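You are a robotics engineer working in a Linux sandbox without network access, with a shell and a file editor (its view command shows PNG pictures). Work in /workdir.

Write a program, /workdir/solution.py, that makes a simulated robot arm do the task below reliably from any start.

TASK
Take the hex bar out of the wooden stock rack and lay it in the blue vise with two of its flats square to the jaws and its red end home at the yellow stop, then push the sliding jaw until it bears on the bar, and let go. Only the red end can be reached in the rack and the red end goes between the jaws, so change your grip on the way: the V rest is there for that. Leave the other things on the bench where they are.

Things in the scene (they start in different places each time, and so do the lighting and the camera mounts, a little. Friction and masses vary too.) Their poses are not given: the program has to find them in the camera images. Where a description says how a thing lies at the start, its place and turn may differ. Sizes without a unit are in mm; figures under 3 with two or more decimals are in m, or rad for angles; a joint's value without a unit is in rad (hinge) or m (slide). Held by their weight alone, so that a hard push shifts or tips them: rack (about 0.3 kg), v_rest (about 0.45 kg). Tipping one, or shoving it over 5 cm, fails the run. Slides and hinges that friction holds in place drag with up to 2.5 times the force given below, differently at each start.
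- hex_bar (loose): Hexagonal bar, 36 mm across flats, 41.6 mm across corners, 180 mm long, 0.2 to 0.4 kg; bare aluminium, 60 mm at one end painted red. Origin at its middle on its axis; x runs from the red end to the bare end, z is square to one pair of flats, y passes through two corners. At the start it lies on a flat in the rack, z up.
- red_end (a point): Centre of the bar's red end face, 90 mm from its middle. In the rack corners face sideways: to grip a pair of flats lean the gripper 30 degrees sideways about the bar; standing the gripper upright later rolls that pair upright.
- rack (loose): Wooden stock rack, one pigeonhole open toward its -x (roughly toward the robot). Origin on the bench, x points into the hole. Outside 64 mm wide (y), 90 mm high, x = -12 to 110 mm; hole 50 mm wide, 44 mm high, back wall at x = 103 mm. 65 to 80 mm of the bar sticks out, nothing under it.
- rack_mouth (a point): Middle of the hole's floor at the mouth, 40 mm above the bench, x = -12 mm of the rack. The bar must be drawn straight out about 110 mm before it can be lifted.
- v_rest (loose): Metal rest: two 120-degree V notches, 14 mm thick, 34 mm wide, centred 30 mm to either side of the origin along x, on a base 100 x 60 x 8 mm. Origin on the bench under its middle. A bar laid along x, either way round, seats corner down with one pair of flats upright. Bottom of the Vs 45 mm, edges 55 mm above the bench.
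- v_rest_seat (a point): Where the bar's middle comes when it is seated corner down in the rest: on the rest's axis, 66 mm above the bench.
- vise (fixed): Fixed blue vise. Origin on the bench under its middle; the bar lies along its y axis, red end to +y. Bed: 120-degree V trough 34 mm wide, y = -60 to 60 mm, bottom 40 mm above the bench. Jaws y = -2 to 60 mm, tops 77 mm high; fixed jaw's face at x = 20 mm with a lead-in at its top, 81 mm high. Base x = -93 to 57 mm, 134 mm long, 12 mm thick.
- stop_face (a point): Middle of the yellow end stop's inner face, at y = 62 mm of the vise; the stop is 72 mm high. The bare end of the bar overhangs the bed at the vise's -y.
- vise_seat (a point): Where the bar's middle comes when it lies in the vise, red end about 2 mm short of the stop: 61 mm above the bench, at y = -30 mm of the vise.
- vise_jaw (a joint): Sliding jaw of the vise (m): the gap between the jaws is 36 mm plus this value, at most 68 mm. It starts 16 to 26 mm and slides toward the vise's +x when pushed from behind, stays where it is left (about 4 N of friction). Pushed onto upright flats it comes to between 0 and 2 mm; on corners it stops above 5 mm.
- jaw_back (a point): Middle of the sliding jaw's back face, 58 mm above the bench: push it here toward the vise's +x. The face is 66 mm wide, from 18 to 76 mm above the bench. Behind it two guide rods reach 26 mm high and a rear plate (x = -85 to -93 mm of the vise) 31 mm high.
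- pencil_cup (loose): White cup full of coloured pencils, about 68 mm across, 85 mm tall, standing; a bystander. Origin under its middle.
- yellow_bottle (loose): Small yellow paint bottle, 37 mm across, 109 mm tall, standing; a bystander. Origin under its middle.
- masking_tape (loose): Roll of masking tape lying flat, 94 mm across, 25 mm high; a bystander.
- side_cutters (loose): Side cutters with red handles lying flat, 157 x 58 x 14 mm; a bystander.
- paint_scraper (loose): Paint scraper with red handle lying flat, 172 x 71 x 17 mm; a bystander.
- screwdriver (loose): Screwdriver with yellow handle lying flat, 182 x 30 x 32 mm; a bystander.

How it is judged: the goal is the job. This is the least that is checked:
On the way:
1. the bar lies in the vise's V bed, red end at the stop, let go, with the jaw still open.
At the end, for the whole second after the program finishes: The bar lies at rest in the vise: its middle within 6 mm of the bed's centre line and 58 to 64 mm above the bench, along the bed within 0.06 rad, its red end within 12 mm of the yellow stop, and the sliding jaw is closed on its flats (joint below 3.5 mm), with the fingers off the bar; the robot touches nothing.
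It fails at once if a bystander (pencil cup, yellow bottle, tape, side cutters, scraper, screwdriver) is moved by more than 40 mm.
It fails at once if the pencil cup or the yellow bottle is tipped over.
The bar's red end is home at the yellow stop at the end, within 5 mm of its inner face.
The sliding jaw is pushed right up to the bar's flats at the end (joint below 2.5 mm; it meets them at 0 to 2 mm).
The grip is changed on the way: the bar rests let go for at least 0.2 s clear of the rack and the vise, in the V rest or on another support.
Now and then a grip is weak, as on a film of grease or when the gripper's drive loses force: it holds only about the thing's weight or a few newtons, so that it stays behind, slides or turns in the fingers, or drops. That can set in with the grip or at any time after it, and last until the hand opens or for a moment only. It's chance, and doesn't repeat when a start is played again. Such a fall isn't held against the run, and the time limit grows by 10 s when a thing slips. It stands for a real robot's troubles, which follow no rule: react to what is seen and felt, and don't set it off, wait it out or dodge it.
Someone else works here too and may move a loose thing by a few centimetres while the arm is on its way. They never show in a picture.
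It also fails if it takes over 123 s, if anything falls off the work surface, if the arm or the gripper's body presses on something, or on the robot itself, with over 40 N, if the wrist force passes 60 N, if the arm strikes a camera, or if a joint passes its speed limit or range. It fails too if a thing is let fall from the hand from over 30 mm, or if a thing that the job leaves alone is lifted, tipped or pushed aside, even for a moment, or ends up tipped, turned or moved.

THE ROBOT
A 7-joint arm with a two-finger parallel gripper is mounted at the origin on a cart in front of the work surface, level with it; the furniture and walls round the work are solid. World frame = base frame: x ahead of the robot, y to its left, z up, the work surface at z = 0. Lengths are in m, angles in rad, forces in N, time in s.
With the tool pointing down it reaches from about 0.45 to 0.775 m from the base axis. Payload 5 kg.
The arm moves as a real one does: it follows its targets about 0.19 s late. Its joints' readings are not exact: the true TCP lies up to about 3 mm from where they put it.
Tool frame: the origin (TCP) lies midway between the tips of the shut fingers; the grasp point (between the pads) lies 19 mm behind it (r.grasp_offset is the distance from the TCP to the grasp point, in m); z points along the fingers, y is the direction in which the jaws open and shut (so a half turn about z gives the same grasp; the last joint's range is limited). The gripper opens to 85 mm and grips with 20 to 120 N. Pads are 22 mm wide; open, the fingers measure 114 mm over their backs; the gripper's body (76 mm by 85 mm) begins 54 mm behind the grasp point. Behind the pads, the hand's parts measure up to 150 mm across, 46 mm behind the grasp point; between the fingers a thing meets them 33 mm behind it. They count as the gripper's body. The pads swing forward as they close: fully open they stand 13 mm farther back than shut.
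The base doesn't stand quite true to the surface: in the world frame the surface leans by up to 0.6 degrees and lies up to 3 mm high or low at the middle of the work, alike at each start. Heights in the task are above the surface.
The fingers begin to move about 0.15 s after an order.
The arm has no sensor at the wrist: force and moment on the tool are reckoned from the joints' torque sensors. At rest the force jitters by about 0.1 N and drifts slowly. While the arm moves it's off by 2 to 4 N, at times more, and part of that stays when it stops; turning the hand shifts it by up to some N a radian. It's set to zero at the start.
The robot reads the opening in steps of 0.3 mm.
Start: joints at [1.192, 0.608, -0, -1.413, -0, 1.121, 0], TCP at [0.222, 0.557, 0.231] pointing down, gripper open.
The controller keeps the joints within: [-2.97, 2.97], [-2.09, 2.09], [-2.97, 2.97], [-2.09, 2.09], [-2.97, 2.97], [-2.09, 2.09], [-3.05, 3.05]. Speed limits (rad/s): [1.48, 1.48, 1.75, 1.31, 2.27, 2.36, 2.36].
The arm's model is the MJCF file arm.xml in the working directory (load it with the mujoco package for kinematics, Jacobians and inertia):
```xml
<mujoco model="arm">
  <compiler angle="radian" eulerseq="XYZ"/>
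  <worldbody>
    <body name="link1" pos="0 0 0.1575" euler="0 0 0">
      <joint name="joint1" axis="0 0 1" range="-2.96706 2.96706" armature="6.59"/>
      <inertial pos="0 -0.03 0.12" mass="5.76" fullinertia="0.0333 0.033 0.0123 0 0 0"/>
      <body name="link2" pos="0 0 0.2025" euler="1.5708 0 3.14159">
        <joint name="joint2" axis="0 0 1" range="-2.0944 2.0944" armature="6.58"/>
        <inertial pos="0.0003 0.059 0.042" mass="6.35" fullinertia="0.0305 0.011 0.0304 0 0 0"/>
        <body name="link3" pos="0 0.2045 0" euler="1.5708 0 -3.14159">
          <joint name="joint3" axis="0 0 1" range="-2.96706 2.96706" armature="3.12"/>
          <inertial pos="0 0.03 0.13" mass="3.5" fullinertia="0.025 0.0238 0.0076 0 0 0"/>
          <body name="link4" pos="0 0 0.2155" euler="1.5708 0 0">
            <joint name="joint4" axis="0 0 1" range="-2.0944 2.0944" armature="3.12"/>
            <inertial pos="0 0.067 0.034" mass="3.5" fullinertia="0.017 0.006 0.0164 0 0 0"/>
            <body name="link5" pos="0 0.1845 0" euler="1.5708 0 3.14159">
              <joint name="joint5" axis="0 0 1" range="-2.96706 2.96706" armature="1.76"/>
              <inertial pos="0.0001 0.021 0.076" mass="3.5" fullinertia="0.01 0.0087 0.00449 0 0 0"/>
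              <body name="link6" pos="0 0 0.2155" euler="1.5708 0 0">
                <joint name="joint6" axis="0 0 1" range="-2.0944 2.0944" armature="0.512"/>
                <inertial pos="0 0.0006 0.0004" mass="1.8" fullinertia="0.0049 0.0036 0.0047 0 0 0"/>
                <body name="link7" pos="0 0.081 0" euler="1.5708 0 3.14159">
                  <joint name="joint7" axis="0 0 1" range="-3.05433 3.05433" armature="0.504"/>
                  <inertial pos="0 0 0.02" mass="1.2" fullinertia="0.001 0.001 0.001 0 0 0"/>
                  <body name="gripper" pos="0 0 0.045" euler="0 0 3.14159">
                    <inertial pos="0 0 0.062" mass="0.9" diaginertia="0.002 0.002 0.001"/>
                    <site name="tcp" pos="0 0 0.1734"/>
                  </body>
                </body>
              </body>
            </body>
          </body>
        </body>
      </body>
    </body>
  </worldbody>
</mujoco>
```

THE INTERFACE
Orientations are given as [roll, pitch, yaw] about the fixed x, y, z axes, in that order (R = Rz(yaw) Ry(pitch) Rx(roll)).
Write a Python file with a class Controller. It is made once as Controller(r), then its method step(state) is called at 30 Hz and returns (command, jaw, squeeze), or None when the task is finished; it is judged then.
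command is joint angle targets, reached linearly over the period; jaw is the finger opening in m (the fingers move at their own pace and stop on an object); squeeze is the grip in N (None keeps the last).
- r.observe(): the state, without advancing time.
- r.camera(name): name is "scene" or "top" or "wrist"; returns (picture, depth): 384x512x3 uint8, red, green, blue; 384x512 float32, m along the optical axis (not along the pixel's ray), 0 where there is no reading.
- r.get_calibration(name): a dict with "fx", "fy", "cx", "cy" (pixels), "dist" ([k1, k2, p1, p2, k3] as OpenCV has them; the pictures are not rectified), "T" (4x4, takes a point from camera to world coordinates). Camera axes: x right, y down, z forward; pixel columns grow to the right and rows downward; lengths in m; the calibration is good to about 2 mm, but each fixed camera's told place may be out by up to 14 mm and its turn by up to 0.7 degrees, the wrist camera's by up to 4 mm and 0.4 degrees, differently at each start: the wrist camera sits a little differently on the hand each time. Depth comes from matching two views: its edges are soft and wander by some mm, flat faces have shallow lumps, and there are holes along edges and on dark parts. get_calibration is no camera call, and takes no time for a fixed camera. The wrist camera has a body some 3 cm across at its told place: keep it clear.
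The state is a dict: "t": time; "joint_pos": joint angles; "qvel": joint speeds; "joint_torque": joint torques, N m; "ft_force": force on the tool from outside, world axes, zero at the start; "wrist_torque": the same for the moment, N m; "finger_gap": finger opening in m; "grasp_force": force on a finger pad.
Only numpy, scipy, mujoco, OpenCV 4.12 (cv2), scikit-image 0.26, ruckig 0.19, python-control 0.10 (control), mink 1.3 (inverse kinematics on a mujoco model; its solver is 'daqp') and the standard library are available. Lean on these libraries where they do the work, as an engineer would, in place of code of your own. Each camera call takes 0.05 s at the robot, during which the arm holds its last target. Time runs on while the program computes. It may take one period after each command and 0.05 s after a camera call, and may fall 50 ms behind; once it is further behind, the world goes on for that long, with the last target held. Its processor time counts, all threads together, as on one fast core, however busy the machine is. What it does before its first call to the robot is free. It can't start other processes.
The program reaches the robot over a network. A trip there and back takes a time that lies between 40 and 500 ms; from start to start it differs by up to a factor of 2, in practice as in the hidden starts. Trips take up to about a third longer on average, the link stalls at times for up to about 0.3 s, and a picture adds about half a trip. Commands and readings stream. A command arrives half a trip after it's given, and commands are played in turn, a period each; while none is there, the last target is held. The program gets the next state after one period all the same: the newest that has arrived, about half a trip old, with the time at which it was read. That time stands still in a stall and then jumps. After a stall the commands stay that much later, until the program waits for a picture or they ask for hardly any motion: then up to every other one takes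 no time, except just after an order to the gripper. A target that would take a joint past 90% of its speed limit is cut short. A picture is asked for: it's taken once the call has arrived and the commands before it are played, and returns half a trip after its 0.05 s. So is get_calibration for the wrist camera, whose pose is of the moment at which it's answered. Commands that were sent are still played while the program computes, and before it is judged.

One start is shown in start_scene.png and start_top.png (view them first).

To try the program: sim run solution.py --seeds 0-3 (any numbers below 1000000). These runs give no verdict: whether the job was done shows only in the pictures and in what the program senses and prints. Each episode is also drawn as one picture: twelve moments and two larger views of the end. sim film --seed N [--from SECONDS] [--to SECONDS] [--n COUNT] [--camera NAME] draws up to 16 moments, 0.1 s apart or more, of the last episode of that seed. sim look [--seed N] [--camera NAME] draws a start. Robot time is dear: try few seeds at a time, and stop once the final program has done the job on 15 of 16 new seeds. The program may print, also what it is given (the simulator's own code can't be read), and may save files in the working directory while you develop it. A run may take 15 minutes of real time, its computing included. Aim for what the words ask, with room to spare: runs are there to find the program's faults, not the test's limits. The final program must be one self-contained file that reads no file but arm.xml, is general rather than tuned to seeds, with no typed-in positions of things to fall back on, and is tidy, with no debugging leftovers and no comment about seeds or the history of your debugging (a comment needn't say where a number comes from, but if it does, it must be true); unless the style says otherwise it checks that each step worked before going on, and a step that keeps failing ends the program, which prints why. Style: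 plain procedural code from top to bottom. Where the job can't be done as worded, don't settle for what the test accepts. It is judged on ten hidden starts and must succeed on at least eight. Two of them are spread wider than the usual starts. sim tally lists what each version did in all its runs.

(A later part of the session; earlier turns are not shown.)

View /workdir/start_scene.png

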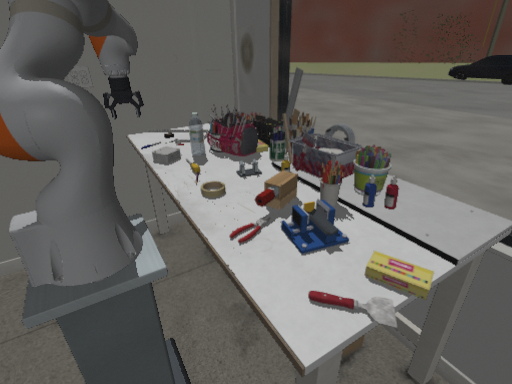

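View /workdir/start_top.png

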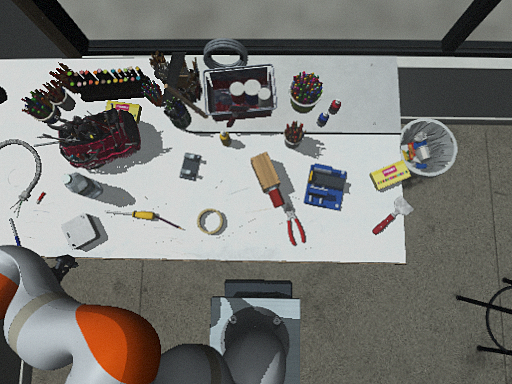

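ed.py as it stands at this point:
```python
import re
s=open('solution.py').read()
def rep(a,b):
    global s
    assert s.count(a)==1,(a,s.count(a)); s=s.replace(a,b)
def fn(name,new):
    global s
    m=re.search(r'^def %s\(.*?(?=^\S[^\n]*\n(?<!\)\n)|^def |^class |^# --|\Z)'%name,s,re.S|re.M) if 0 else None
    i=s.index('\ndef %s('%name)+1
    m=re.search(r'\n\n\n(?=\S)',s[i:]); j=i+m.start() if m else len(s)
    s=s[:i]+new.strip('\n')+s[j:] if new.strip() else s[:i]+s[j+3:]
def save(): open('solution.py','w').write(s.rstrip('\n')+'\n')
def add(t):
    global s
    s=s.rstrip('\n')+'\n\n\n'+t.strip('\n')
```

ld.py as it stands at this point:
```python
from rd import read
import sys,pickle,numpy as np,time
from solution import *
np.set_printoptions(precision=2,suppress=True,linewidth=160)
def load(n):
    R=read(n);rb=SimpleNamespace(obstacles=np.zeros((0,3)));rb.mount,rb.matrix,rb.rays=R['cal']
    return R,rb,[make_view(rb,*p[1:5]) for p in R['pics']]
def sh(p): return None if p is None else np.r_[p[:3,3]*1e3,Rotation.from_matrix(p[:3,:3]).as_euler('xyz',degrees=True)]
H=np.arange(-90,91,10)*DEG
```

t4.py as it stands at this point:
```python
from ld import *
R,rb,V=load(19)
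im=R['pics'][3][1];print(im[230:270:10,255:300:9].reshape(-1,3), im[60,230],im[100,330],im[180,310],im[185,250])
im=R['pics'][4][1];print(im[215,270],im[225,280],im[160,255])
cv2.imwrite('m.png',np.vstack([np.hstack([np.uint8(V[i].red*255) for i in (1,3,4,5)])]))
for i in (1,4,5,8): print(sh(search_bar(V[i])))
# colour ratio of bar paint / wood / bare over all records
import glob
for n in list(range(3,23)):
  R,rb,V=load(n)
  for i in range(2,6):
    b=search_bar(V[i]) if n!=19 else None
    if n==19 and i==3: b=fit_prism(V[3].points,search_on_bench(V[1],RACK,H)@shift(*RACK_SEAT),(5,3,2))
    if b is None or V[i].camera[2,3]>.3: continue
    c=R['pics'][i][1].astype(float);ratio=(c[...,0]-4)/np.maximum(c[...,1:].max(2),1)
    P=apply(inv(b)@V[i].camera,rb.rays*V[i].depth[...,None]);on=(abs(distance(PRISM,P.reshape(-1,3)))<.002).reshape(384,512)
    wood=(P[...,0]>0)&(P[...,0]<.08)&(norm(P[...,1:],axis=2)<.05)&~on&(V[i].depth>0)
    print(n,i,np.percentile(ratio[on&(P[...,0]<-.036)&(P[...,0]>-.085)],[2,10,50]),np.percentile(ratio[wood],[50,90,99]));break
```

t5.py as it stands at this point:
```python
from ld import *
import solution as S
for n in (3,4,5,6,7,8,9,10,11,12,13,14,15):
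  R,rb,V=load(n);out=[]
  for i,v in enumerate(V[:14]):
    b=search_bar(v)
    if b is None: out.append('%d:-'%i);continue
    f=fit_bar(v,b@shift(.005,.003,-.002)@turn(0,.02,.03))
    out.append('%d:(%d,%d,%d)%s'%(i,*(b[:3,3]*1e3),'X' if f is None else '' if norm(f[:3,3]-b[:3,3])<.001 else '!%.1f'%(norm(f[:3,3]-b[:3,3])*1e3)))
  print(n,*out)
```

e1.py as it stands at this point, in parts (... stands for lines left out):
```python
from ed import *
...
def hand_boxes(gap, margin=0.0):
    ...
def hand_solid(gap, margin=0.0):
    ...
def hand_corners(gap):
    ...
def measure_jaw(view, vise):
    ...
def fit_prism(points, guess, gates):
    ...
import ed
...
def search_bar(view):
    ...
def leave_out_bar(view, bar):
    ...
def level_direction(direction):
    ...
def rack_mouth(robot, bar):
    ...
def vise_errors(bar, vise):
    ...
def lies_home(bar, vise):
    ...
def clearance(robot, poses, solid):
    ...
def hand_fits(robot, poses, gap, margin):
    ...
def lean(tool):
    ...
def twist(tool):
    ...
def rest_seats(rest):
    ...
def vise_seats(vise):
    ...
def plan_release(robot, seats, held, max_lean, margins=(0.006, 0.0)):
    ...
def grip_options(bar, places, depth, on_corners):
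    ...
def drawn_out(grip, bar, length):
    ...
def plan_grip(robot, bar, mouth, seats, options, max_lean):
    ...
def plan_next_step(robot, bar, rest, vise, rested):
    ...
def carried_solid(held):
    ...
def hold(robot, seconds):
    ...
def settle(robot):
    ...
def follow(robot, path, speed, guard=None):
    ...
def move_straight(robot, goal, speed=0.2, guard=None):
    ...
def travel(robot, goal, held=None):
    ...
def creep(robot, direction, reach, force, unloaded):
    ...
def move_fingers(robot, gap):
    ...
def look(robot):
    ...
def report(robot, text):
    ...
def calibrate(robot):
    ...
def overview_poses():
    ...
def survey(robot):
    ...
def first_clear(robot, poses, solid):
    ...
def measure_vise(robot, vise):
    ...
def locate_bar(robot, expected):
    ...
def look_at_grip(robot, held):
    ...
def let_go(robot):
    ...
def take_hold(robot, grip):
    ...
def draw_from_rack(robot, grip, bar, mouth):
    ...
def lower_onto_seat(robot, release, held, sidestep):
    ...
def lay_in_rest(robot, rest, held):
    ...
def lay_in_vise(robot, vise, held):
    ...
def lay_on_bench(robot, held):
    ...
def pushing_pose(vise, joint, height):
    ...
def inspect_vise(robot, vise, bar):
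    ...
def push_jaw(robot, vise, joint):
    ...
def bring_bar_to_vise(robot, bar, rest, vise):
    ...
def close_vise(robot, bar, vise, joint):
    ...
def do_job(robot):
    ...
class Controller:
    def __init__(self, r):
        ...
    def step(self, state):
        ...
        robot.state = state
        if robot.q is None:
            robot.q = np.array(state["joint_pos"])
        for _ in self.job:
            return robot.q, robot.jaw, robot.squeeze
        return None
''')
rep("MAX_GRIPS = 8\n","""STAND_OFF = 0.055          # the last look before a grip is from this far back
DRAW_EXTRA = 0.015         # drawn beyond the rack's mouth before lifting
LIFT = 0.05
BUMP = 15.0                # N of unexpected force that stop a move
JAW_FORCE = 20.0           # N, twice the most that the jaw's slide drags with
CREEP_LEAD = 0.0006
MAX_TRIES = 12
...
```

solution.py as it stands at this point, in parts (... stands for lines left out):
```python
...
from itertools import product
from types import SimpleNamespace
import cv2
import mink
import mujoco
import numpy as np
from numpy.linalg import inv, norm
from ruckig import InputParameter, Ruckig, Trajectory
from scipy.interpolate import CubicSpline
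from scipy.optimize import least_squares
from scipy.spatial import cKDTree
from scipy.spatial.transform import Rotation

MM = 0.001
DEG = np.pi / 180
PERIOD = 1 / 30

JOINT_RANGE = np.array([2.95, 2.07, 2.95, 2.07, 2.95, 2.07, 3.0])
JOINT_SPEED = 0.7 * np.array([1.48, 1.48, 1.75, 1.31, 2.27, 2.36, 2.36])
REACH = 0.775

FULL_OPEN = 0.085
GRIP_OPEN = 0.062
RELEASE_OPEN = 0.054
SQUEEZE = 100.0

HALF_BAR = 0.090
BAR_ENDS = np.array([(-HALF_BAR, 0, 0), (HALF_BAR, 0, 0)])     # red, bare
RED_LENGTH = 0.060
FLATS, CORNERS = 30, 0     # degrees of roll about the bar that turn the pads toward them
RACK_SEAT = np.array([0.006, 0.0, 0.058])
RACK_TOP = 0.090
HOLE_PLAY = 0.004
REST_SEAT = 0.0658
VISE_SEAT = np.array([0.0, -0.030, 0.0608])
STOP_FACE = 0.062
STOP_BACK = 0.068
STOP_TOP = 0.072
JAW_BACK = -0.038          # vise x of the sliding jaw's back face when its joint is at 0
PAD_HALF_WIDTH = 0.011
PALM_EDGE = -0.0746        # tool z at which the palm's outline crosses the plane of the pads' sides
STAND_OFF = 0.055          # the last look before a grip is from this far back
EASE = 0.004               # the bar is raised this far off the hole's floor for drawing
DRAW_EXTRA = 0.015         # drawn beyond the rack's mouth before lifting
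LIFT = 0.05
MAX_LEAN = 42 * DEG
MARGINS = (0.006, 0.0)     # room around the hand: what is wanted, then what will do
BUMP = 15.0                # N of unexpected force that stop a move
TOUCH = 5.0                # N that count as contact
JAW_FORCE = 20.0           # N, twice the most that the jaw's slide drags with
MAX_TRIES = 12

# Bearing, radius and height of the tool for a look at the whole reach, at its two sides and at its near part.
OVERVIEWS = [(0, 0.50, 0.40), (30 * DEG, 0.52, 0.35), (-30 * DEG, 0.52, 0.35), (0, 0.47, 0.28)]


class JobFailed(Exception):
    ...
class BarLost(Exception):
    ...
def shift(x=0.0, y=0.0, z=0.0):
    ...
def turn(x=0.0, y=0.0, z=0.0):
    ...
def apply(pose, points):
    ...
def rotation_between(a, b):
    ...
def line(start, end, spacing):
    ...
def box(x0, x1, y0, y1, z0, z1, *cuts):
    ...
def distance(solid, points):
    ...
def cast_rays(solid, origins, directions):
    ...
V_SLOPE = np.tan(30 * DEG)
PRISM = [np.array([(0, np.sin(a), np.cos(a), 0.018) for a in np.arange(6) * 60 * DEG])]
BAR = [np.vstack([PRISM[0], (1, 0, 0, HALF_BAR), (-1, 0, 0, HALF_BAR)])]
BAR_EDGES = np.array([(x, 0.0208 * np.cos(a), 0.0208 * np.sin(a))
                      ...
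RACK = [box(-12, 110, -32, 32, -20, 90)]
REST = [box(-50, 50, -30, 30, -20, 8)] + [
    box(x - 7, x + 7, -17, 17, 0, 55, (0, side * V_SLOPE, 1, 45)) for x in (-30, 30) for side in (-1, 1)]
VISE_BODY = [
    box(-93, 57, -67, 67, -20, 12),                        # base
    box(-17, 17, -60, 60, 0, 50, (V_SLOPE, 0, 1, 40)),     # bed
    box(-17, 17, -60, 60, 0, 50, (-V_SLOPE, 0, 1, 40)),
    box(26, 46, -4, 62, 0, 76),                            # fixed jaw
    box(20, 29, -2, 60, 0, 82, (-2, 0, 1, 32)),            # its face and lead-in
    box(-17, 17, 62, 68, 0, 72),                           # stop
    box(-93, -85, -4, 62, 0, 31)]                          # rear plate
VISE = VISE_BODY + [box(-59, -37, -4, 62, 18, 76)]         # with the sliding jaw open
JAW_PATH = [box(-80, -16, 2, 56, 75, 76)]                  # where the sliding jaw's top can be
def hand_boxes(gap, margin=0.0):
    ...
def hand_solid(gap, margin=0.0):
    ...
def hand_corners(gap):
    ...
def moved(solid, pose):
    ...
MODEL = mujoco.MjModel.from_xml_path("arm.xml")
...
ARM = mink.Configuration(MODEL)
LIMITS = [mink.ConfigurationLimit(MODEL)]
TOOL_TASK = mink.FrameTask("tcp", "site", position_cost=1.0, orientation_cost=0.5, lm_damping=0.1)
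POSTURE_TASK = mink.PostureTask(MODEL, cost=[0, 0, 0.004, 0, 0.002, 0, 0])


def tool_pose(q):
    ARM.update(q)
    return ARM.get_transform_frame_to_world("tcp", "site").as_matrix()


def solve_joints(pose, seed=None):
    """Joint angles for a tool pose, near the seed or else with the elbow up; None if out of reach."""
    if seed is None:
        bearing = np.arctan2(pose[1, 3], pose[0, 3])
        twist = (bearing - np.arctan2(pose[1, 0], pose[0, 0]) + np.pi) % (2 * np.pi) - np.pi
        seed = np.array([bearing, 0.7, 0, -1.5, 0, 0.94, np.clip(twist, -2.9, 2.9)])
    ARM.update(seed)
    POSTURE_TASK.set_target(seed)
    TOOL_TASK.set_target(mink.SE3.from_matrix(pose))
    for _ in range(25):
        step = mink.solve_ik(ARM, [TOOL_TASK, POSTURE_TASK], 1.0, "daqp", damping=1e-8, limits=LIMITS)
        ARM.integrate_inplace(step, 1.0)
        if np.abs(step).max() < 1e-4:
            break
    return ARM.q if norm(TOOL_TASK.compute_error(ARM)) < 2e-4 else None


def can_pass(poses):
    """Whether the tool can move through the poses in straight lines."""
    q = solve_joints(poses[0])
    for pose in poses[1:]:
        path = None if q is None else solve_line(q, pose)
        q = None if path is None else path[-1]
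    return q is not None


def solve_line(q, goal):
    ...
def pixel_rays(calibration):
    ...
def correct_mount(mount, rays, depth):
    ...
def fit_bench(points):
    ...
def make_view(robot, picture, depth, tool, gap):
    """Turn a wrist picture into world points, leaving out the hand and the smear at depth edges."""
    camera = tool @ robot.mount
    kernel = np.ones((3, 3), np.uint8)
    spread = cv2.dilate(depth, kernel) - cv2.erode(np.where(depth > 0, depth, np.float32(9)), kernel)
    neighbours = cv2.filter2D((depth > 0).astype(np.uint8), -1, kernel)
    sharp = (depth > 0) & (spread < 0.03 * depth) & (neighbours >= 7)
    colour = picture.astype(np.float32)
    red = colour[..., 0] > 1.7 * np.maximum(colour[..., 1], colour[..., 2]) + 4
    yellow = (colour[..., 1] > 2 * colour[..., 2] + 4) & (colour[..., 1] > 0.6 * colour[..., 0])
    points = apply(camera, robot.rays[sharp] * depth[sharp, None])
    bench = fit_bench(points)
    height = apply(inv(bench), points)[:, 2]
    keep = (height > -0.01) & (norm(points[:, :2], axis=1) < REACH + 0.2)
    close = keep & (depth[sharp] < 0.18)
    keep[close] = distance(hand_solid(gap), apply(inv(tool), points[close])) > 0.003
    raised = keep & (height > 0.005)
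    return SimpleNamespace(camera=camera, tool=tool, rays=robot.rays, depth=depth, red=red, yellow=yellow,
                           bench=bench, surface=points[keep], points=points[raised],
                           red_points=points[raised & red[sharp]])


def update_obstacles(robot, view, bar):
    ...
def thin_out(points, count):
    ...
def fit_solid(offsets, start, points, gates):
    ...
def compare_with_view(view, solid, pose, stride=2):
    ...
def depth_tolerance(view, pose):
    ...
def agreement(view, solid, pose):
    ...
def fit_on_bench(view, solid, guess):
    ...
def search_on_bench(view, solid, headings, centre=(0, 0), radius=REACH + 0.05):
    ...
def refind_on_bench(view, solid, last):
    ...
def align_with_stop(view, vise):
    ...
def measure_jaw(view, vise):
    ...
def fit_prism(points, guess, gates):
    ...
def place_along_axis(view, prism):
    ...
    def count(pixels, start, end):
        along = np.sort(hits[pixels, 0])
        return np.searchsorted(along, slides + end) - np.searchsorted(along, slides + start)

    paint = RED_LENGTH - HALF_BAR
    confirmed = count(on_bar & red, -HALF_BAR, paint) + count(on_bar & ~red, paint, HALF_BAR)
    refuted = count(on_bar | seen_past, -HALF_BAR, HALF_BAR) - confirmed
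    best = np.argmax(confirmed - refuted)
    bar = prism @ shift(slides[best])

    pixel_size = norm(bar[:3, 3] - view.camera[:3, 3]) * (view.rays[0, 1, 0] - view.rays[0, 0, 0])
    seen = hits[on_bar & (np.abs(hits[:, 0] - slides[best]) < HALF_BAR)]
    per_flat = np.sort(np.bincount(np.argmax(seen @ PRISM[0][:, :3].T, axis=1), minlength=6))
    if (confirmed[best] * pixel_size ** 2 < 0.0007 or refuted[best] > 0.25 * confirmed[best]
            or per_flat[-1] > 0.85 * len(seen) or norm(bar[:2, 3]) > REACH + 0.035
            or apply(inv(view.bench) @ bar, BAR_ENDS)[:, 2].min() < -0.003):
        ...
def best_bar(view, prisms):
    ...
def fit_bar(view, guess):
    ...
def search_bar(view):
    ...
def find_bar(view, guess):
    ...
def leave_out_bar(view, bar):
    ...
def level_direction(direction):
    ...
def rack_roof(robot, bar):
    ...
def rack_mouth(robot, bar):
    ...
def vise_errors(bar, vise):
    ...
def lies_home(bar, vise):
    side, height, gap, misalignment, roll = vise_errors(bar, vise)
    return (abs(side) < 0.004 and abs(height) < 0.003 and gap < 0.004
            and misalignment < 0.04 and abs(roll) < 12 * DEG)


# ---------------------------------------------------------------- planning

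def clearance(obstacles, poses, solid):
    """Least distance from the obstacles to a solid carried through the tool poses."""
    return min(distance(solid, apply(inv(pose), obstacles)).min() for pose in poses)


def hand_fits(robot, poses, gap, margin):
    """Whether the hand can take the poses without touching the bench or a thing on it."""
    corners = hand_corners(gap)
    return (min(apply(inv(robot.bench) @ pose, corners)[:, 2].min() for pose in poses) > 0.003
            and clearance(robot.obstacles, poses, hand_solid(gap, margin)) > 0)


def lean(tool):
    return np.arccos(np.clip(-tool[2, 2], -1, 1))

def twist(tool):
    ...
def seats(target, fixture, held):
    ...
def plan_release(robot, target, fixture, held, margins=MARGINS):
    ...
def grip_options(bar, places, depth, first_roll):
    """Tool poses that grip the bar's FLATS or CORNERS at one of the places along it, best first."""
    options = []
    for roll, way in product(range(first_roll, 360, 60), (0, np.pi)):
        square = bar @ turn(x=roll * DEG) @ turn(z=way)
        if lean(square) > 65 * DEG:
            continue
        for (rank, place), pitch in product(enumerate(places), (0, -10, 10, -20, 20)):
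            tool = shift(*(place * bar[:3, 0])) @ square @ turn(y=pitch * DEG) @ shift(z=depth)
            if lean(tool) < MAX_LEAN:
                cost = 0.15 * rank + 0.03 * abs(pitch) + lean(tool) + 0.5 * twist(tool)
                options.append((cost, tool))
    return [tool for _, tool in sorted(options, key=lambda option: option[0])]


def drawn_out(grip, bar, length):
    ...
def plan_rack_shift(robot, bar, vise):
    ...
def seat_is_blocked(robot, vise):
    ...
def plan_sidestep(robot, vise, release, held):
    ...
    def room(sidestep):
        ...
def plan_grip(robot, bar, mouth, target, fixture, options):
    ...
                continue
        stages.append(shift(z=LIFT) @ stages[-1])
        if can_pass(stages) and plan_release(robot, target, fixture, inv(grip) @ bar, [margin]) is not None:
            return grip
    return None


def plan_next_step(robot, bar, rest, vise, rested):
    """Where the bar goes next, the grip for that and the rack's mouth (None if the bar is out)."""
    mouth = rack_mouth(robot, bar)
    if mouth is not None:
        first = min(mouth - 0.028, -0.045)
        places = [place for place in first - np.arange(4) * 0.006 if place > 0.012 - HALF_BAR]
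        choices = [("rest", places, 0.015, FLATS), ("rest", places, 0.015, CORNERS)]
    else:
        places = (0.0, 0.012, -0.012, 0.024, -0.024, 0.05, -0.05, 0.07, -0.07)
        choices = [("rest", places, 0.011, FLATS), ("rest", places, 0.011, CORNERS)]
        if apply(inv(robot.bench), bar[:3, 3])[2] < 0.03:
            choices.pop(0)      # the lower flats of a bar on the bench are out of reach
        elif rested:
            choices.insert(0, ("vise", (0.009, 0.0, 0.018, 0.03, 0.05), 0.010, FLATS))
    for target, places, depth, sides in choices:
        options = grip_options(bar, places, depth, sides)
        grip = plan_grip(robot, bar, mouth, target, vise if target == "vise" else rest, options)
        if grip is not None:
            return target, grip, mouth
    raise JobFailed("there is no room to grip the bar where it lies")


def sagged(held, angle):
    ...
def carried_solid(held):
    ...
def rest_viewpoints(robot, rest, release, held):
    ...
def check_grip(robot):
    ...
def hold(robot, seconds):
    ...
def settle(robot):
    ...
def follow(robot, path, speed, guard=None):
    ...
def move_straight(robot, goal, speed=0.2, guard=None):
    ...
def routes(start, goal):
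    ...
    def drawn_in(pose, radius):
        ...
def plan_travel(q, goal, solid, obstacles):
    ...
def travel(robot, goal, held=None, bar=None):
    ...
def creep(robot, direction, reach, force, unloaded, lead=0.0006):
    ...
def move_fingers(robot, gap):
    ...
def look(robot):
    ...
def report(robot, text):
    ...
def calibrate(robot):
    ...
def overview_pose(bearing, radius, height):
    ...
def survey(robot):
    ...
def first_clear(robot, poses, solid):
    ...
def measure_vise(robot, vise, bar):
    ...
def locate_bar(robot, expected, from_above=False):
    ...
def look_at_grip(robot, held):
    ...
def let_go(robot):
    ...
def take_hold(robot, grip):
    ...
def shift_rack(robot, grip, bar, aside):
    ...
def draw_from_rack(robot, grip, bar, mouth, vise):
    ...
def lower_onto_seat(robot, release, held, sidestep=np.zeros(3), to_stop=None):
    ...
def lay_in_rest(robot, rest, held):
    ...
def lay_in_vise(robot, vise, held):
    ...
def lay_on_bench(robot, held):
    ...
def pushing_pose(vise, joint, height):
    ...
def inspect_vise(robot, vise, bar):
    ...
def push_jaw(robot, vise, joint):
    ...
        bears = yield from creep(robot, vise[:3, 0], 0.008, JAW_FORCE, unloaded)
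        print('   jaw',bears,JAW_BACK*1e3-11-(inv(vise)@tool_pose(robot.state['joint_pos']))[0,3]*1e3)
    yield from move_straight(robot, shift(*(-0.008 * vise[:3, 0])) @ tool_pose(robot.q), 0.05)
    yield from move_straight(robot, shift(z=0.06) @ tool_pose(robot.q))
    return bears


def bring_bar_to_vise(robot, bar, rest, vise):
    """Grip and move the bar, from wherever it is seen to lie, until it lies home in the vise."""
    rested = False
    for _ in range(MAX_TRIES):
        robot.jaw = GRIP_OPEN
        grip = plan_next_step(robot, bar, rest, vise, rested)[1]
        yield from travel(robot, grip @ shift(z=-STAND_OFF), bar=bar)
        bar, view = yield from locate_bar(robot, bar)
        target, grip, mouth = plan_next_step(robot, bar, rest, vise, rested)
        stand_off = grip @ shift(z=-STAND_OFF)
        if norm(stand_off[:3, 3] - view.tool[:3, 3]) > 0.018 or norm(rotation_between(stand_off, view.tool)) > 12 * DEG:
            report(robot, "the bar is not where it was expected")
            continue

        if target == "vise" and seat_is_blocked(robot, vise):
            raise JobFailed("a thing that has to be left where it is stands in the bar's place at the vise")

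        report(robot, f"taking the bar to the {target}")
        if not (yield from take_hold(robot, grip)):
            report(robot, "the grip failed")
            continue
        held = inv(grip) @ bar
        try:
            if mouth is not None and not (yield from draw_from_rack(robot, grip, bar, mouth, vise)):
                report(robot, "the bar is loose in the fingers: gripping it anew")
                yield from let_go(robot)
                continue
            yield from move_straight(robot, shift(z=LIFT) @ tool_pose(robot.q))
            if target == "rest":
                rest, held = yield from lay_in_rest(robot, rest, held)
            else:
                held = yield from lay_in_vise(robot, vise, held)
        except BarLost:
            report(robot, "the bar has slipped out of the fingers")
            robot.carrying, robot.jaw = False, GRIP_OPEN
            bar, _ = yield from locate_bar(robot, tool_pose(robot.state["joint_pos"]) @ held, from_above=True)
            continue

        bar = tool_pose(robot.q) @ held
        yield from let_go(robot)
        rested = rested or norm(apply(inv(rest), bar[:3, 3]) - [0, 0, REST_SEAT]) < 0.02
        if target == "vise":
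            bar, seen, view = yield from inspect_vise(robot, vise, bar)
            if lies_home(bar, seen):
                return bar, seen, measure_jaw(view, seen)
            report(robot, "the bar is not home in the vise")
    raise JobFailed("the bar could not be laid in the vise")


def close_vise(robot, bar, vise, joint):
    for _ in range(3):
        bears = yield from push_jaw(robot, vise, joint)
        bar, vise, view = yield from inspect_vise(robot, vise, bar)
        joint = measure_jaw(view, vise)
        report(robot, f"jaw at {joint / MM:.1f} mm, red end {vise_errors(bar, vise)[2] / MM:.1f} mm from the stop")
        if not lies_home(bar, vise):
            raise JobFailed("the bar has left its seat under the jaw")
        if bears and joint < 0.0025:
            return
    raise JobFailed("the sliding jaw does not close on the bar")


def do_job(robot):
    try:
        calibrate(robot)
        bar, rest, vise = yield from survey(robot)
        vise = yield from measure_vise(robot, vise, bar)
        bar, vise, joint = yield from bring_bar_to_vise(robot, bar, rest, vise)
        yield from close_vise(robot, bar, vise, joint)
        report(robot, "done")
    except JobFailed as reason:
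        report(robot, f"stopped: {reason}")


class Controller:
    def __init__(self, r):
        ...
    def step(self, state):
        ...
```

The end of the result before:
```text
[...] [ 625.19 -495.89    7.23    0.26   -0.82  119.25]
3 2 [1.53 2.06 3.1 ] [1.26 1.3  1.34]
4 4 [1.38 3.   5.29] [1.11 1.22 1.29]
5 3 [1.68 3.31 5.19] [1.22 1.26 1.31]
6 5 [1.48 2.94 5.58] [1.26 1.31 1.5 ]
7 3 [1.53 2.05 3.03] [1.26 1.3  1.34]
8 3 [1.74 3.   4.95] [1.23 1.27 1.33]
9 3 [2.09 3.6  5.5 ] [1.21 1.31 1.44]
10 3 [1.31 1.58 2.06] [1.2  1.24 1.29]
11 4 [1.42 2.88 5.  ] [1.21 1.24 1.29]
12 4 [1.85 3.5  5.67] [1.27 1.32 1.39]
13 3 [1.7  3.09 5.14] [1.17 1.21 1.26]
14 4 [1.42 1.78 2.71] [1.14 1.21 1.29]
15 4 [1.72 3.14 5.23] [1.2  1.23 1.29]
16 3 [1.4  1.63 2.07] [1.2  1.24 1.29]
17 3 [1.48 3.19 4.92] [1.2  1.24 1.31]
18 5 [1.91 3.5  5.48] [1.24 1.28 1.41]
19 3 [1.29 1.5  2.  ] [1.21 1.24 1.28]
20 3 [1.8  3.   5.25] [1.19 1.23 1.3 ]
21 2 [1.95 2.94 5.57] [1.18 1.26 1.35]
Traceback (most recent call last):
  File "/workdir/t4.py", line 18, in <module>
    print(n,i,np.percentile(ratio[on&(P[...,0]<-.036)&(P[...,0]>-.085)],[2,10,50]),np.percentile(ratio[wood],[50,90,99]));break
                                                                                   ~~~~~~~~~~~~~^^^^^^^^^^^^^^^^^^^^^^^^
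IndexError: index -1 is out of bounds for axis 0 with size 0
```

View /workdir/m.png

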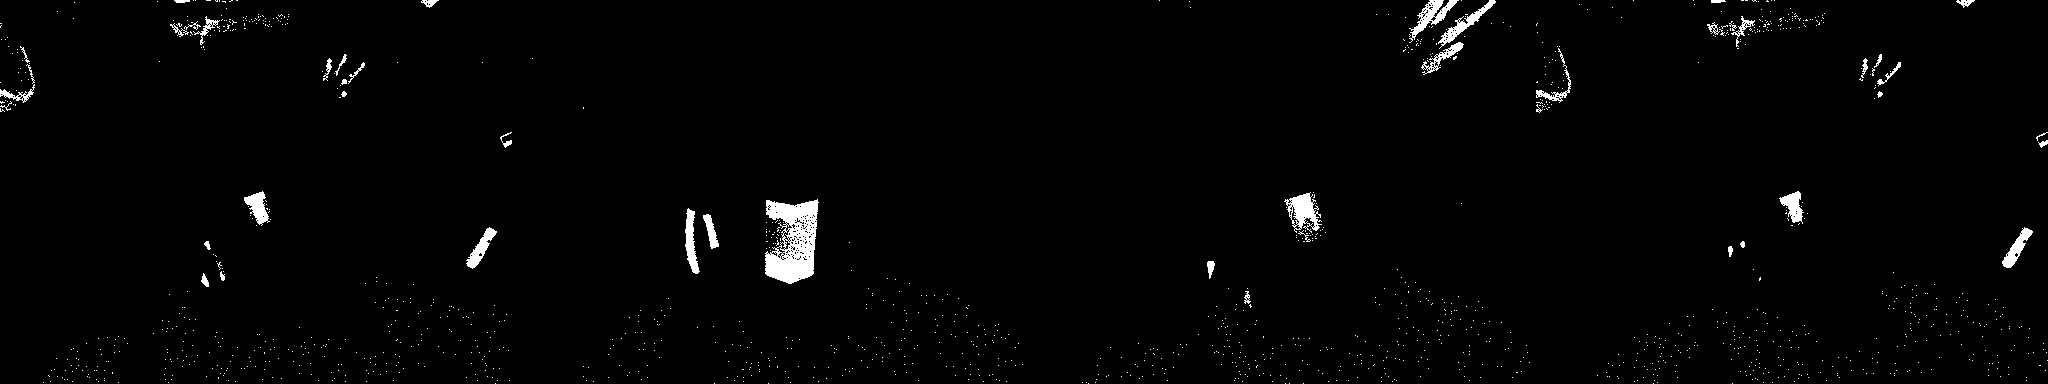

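```bash
cd /workdir; cat > e8.py <<'E'
from ed import *
import ed
i=ed.s.index("    colour = picture");j=ed.s.index("    points = apply(camera, robot.rays[sharp]")
ed.s=ed.s[:i]+"""    r, g, b = cv2.split(cv2.GaussianBlur(picture.astype(np.float32), (3, 3), 0))
    red = r - g - 1.5 * np.maximum(g - b, 0) > 0.15 * r + 4      # by hue: wood has as much green over blue
    yellow = (g > 2 * b + 4) & (g > 0.6 * r)
"""+ed.s[j:]
rep("bar, BAR_ENDS)[:, 2].min() < -0.003","bar, BAR_EDGES)[:, 2].min() < -0.004")
save()
E
python e8.py; sed -i 's/in (3,4,5,6,7,8,9,10,11,12,13,14,15)/in (3,10,11,14,15,16,17,18,19,20,21,22)/' t5.py; OMP_NUM_THREADS=1 OPENBLAS_NUM_THREADS=1 python t5.py;  cat > t4.py <<'E'
from ld import *
for n,i in ((19,3),(16,3)):
  R,rb,V=load(n)
  v=V[i];b=search_bar(v);rb.obstacles=R['pics'][i][5].astype(float);update_obstacles(rb,v,b);m=rack_mouth(rb,b);print(n,i,sh(b),m,len(rb.obstacles))
  for roll in (-30,30,0):
   for pitch in (0,-10,-15,-20,-25):
    for pl in (min(m-.028,-.045),-.070):
      g=shift(*(pl*b[:3,0]))@b@turn(x=roll*DEG)@turn(x=np.pi)@turn(y=-pitch*DEG)@shift(z=.015)
      if g[0,2]>0.3: pass
      g=shift(*(pl*b[:3,0]))@b@turn(x=roll*DEG)@turn(x=np.pi)@turn(y=pitch*DEG)@shift(z=.015)
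      e=drawn_out(g,b,.09-m+.015);w=[norm(apply(p,np.array([0,0,-.2994]))-[0,0,.36]) for p in (e,shift(z=.05)@e)]
      if min(w)>.39: print(roll,pitch,round(pl,3),np.round(w,3)*1e3,[round(clearance(rb.obstacles,[g],[p])*1e3) for p in hand_solid(GRIP_OPEN)],round(clearance(rb.obstacles,line(g,e,.02),hand_solid(.04))*1e3),can_pass([g,e,shift(z=.05)@e]))
E
python t4.py
```

```text
3 0:(615,67,57) 1:- 2:(617,68,57) 3:(546,63,59) 4:(679,-212,124) 5:(660,-166,63) 6:(577,173,116) 7:- 8:(578,178,61) 9:(577,176,61) 10:(576,174,116) 11:(578,179,61) 12:(580,179,62)
10 0:- 1:(530,129,56) 2:- 3:(529,129,57) 4:(529,130,57) 5:(456,113,60) 6:(551,-15,193) 7:(550,-15,193) 8:(550,-15,193) 9:(551,-15,193) 10:(551,-15,193) 11:(647,-214,14) 12:(647,-214,14) 13:(554,-15,122)
11 0:- 1:(524,30,57) 2:(526,31,57)!4.3 3:- 4:(524,30,56) 5:(459,27,59) 6:(526,271,127) 7:(540,321,67) 8:- 9:(640,-212,57) 10:(642,-212,58)
14 0:- 1:(616,160,58) 2:(613,158,56) 3:- 4:(616,161,58) 5:(615,162,57) 6:(559,191,61) 7:(612,-74,124) 8:(609,-25,63) 9:- 10:(579,-347,56) 11:(581,-348,58)
15 0:- 1:(521,-249,59) 2:- 3:- 4:(520,-247,55) 5:(447,-249,59) 6:(632,397,125) 7:(632,331,67) 8:- 9:-
16 0:- 1:(529,130,56) 2:- 3:(530,130,57) 4:(529,130,57) 5:(530,129,57) 6:(457,115,60) 7:(536,-15,122) 8:(536,35,64) 9:- 10:(480,-226,57) 11:(482,-226,58)
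17 0:- 1:(595,129,56) 2:- 3:(594,129,56) 4:(530,161,60) 5:(466,-211,121) 6:(457,-161,63) 7:- 8:(526,-29,58) 9:(528,-29,59)
18 0:(551,359,60) 1:(552,358,58) 2:(553,361,60) 3:- 4:- 5:(552,360,59) 6:(490,336,63) 7:(610,-367,122) 8:(604,-317,62) 9:- 10:(552,86,60) 11:(554,85,61)
19 0:- 1:(535,30,57) 2:- 3:(535,31,57) 4:(535,30,56) 5:(535,30,56) 6:- 7:- 8:(535,30,57)
20 0:- 1:(558,-267,53) 2:- 3:(556,-264,55) 4:(494,-284,58) 5:(568,-103,123) 6:(556,-55,64) 7:- 8:(595,165,60) 9:(597,164,61)
21 0:- 1:(582,22,56) 2:(582,23,56) 3:(582,22,56) 4:(523,47,60) 5:(648,-298,121) 6:(666,-252,62) 7:- 8:(469,147,60) 9:(471,147,62)
22 0:(541,370,60)!1.3 1:(542,370,59) 2:(542,372,59) 3:(543,365,55)!1.2 4:(542,370,59) 5:(482,344,63) 6:(569,-296,121) 7:(574,-247,62) 8:- 9:(615,97,59) 10:(617,97,60)
19 3 [535.11  31.18  57.21   0.75   0.27  20.51] -0.01667811970560521 19844
-30 -10 -0.045 [400. 397.] [13, 22, 4, 1, 5, 37, 69] 1 False
-30 -15 -0.045 [425. 421.] [11, 21, 0, -1, 1, 26, 63] -1 True
-30 -15 -0.07 [400. 396.] [33, 30, 24, 18, 2, 25, 74] 2 False
-30 -20 -0.045 [450. 445.] [8, 21, -4, -3, -3, 16, 63] -4 True
-30 -20 -0.07 [425. 420.] [28, 26, 19, 13, -3, 15, 64] -3 True
-30 -25 -0.045 [474. 468.] [6, 21, -8, -6, -6, 6, 61] -8 True
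-30 -25 -0.07 [449. 444.] [26, 22, 14, 8, -6, 5, 54] -6 True
30 0 -0.045 [464. 461.] [20, 18, 11, 6, 10, 60, 41] 6 True
30 0 -0.07 [446. 442.] [42, 42, 36, 30, 13, 60, 57] 13 True
30 -10 -0.045 [501. 498.] [15, 13, 4, -1, 3, 39, 40] -1 True
30 -10 -0.07 [482. 478.] [35, 36, 29, 23, 5, 37, 41] 5 True
30 -15 -0.045 [519. 516.] [12, 12, 0, -3, 0, 28, 31] -3 True
30 -15 -0.07 [499. 496.] [30, 32, 24, 18, 0, 25, 40] 0 True
30 -20 -0.045 [537. 533.] [11, 10, -4, -6, -5, 17, 29] -6 True
30 -20 -0.07 [517. 513.] [25, 28, 19, 13, -5, 15, 37] -5 True
30 -25 -0.045 [555. 550.] [8, 8, -9, -8, -8, 7, 29] -9 True
30 -25 -0.07 [534. 529.] [21, 24, 14, 8, -8, 5, 29] -8 True
0 -10 -0.045 [428. 429.] [12, 11, 5, 8, 12, 47, 89] 5 True
0 -10 -0.07 [405. 406.] [36, 36, 30, 24, 12, 45, 95] 12 False
0 -15 -0.045 [451. 451.] [9, 8, 2, 6, 8, 35, 88] 2 True
0 -15 -0.07 [428. 428.] [32, 32, 26, 20, 8, 33, 84] 8 True
0 -20 -0.045 [474. 473.] [5, 7, -1, 3, 4, 24, 79] -1 True
0 -20 -0.07 [450. 449.] [28, 28, 22, 16, 4, 22, 71] 4 True
0 -25 -0.045 [496. 494.] [2, 3, -5, 0, 0, 14, 69] -5 True
0 -25 -0.07 [472. 471.] [24, 24, 18, 12, 0, 13, 60] 0 True
16 3 [530.58 130.05  57.14   0.43   0.22  10.95] -0.018879490946876167 18087
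-30 0 -0.047 [415. 411.] [17, 18, 12, 6, 12, 60, 115] 6 False
-30 0 -0.07 [394. 390.] [35, 41, 34, 28, 12, 60, 115] 12 False
-30 -10 -0.047 [459. 456.] [14, 14, 4, 0, 3, 40, 95] 0 True
-30 -10 -0.07 [438. 435.] [35, 33, 27, 21, 4, 36, 91] 4 True
-30 -15 -0.047 [482. 478.] [12, 11, 0, -2, 0, 30, 85] -2 True
-30 -15 -0.07 [460. 456.] [31, 29, 23, 17, 0, 25, 79] 0 True
-30 -20 -0.047 [503. 499.] [9, 9, -4, -5, -3, 18, 73] -5 True
-30 -20 -0.07 [482. 477.] [27, 24, 18, 12, -3, 15, 66] -3 True
-30 -25 -0.047 [525. 520.] [6, 7, -8, -7, -7, 8, 63] -8 True
-30 -25 -0.07 [503. 498.] [23, 19, 12, 6, -8, 6, 56] -8 True
30 0 -0.047 [397. 394.] [16, 18, 4, 7, 13, 60, 99] 7 False
30 -10 -0.047 [444. 440.] [18, 14, 2, 0, 5, 36, 91] 0 True
30 -10 -0.07 [422. 418.] [15, 35, 18, 12, 4, 37, 87] 4 False
30 -15 -0.047 [467. 463.] [19, 11, 1, -2, 1, 25, 80] -2 True
30 -15 -0.07 [445. 441.] [16, 31, 16, 9, 1, 26, 74] 1 True
30 -20 -0.047 [490. 486.] [20, 9, -3, -4, -3, 14, 69] -4 True
30 -20 -0.07 [468. 463.] [15, 27, 12, 6, -3, 15, 63] -3 True
30 -25 -0.047 [512. 507.] [22, 7, -7, -6, -7, 5, 59] -7 True
30 -25 -0.07 [490. 485.] [15, 24, 8, 2, -7, 6, 53] -7 True
0 -10 -0.047 [426. 427.] [13, 12, 6, 9, 13, 47, 102] 6 True
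0 -10 -0.07 [403. 404.] [32, 35, 28, 22, 13, 45, 98] 13 False
0 -15 -0.047 [451. 451.] [10, 9, 3, 6, 9, 35, 90] 3 True
0 -15 -0.07 [428. 428.] [31, 31, 25, 19, 9, 34, 84] 9 True
0 -20 -0.047 [475. 474.] [6, 6, 0, 3, 5, 24, 79] 0 True
0 -20 -0.07 [452. 451.] [27, 27, 21, 15, 4, 23, 71] 4 True
0 -25 -0.047 [498. 497.] [3, 2, -4, 1, 1, 14, 69] -4 True
0 -25 -0.07 [475. 474.] [23, 23, 17, 11, 0, 13, 61] 0 True
```

```bash
cd /workdir; cat > e9.py <<'E'
from ed import *
import ed
fn('clearance','''
def clearance(obstacles, poses, solid):
    """Least distance, up to 3 cm, from the obstacles to the hand or the bar as it takes the poses."""
    least = 0.03
    for pose in poses:
        x, y, z = local = pose[:3, :3].T @ obstacles.T - (pose[:3, 3] @ pose[:3, :3])[:, None]
        near = (np.abs(x) < 0.2) & (np.abs(y) < 0.12) & (z < 0.17)
        least = distance(solid, local[:, near].T).min(initial=least)
    return least
''')
rep('''    q = solve_joints(poses[0])
''','''    q = solve_joints(poses[0])
''')
rep("def solve_joints(",'''def wrist_within_reach(pose):
    return WRIST_SPAN[0] < norm(apply(pose, WRIST) - SHOULDER) < WRIST_SPAN[1]


def solve_joints(''')
rep("    if seed is None:\n","    if not wrist_within_reach(pose):\n        return None\n    if seed is None:\n")
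rep("REACH = 0.775\n","""REACH = 0.775
SHOULDER = np.array([0, 0, 0.36])
WRIST = np.array([0, 0, -0.2994])       # in the tool frame
WRIST_SPAN = (0.4155, 0.815)            # from the shoulder, with the elbow folded and nearly straight
""")
rep("[2.95, 2.07, 2.95, 2.07,","[2.95, 2.07, 2.95, 2.08,")
rep("(0, -10, 10, -20, 20)","(0, -7, 7, -14, 14, -21, 21)")
rep('places, 0.015, FLATS), ("rest", places, 0.015, CORNERS)','places, 0.013, FLATS), ("rest", places, 0.011, CORNERS)')
fn('plan_grip','''
def plan_grip(robot, bar, mouth, target, fixture, options, margins=MARGINS):
    """First of the grips with which the bar can be taken and laid on the target, or None."""
    for margin, grip in product(margins, options):
        stages = [grip @ shift(z=-STAND_OFF), grip]
        if mouth is not None:
            stages.append(drawn_out(grip, bar, HALF_BAR - mouth + DRAW_EXTRA))
        lifted = shift(z=LIFT) @ stages[-1]
        if (all(map(wrist_within_reach, stages + [lifted]))
                and hand_fits(robot, [grip], GRIP_OPEN, margin)
                and hand_fits(robot, line(stages[0], grip, 0.02), GRIP_OPEN, margin)
                and hand_fits(robot, line(grip, stages[-1], 0.02), 0.04, margin)
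                and can_pass(stages + [lifted])
                and plan_release(robot, target, fixture, inv(grip) @ bar, [margin]) is not None):
            return grip
    return None
''')
rep("def plan_next_step(robot, bar, rest, vise, rested):\n    \"\"\"Where the bar goes next, the grip for that and the rack's mouth (None if the bar is out).","def plan_next_step(robot, bar, fixtures, rested):\n    \"\"\"Where the bar goes next, \"rest\" or \"vise\", and the grip for that.")
rep('vise if target == "vise" else rest, options)','fixtures[target], options)')
rep("return target, grip, mouth","return target, grip")
i=ed.s.index("def bring_bar_to_vise");j=ed.s.index("def close_vise")
ed.s=ed.s[:i]+'''def approach_bar(robot, bar, fixtures, rested):
    """Bring the hand over the bar and look until a grip is borne out: gives the bar, target, grip and mouth."""
    robot.jaw = GRIP_OPEN
    for _ in range(5):
        target, grip = plan_next_step(robot, bar, fixtures, rested)
        yield from travel(robot, grip @ shift(z=-STAND_OFF), bar=bar)
        held = inv(grip) @ bar
        bar, _ = yield from locate_bar(robot, bar)
        seen, mouth = bar @ inv(held), rack_mouth(robot, bar)
        offset = norm(seen[:3, 3] - tool_pose(robot.q)[:3, 3] - STAND_OFF * grip[:3, 2])
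        if (offset < 0.015 and norm(rotation_between(grip, seen)) < 10 * DEG
                and plan_grip(robot, bar, mouth, target, fixtures[target], [seen], margins=[-0.001]) is not None):
            return bar, target, seen, mouth
        report(robot, "the bar does not lie as expected: planning anew")
    raise JobFailed("no grip on the bar is borne out from close by")


def bring_bar_to_vise(robot, bar, fixtures):
    """Grip and move the bar, from wherever it is seen to lie, until it lies home in the vise."""
    vise, rested = fixtures["vise"], False
    for _ in range(MAX_GRIPS):
        bar, target, grip, mouth = yield from approach_bar(robot, bar, fixtures, rested)
        if target == "vise" and seat_is_blocked(robot, vise):
            raise JobFailed("a thing that has to be left where it is stands in the bar's place at the vise")
        report(robot, f"taking the bar to the {target}")
        if not (yield from take_hold(robot, grip)):
            report(robot, "the grip failed")
            continue

        held = inv(grip) @ bar
        try:
            if mouth is not None and not (yield from draw_from_rack(robot, grip, bar, mouth, vise)):
                report(robot, "the bar is loose in the fingers: gripping it anew")
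                yield from let_go(robot)
                continue
            yield from move_straight(robot, shift(z=LIFT) @ tool_pose(robot.q))
            if target == "rest":
                fixtures["rest"], held = yield from lay_in_rest(robot, fixtures["rest"], held)
            else:
                held = yield from lay_in_vise(robot, vise, held)
        except BarLost:
            report(robot, "the bar has slipped out of the fingers")
            robot.carrying, robot.jaw = False, GRIP_OPEN
            bar, _ = yield from locate_bar(robot, tool_pose(robot.state["joint_pos"]) @ held, from_above=True)
            continue

        bar = tool_pose(robot.q) @ held
        yield from let_go(robot)
        rested = rested or norm(apply(inv(fixtures["rest"]), bar[:3, 3]) - [0, 0, REST_SEAT]) < 0.02
        if norm(apply(inv(vise), bar[:3, 3]) - VISE_SEAT) < 0.02:
            bar, seen, view = yield from inspect_vise(robot, vise, bar)
            if lies_home(bar, seen):
                return bar, measure_jaw(view, seen)
            report(robot, "the bar is not home in the vise")
    raise JobFailed("the bar could not be laid in the vise")


'''+ed.s[j:]
rep("bar, vise, joint = yield from bring_bar_to_vise(robot, bar, rest, vise)",'bar, joint = yield from bring_bar_to_vise(robot, bar, {"rest": rest, "vise": vise})')
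rep("MAX_TRIES = 12","MAX_GRIPS = 8")
save()
E
python e9.py
cat > inj.txt <<'E'
_fo=follow; _INJ={'done':False}
def follow(robot,path,speed,guard=None):
    hit=robot.carrying and speed==0.35 and not _INJ['done'] and norm(tool_pose(path[-1])[:2,3]-tool_pose(path[0])[:2,3])>.1 and (robot.state['t']>28)==LATE
    g=_fo(robot,path,speed,guard);k=0
    try:
        while True:
            next(g);k+=1
            if hit and k==AT: robot.jaw=JAW;_INJ['done']=True;report(robot,'INJECT')
            if hit and k==AT+LEN: robot.jaw=0.0
            yield
    except StopIteration as e:
        if hit: robot.jaw=0.0
        return e.value
E
(cat solution.py rec.txt; echo "LATE=False;AT=10;LEN=8;JAW=0.0358"; cat inj.txt) > dev.py; sim run dev.py --seeds 49;  sim run dev.py --seeds 12
```

```text
seed 49: ran (28.26 s, 1.44 s of it while the program computed)
  peaks (forces smoothed over 0.04 s; joint_speed as a share of its limit): {'wrist_N': 11.45, 'joint_speed': 0.7}
  printed:
    /workdir/d/r_023.pkl
      9.2 s  taking the bar to the rest
     14.0 s     held [45.8, 0.0, -13.0, 150.0, 0.0, 0.0] -> [46.6, -0.1, -12.4, 149.9, -0.0, 0.3] gap 34.2 F 100
     16.7 s  INJECT
     19.4 s     held [45.8, 0.0, -13.0, 150.0, 0.0, 0.0] -> [38.6, -0.7, 12.2, 149.9, -29.8, -0.1] gap 34.2 F 103
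     19.4 s  laying the bar on the bench
     26.7 s  stopped: there is no room to grip the bar where it lies
    delay 0.53
seed 49 drawn, picture: /workdir/pics/film_26_49.png
1 run
seed 12: ran (64.23 s, 2.11 s of it while the program computed)
  peaks (forces smoothed over 0.04 s; joint_speed as a share of its limit): {'wrist_N': 30.43, 'joint_speed': 0.7}
  printed:
    /workdir/d/r_024.pkl
     12.7 s  taking the bar to the rest
     17.8 s     held [45.0, -0.0, -13.0, 150.0, 0.0, 0.0] -> [45.5, -0.2, -12.4, 150.0, -0.0, 0.2] gap 34.2 F 100
     20.5 s  INJECT
     23.3 s     held [45.0, -0.0, -13.0, 150.0, 0.0, 0.0] -> [45.5, -0.2, -12.2, 150.1, -0.2, 0.1] gap 34.2 F 104
     29.0 s  touched down -0.3 mm
     32.1 s  taking the bar to the vise
     39.4 s     held [-9.0, 0.0, -10.0, 150.0, 0.0, 0.0] -> [-8.8, -0.3, -9.4, 150.0, 0.1, -0.0] gap 34.2 F 100
       stop True 2.078532188240771
     46.7 s  touched down 0.2 mm
              home [-0.8 -0.4  0.5  0.4 -0.4]
       jaw True 1.1728791805692325
     62.7 s  jaw at 1.0 mm, red end 0.8 mm from the stop
              home [ 1.2  0.8  0.8  0.4 -0.8]
     62.7 s  done
    delay 0.65
seed 12 drawn, picture: /workdir/pics/film_27_12.png
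1 run
```

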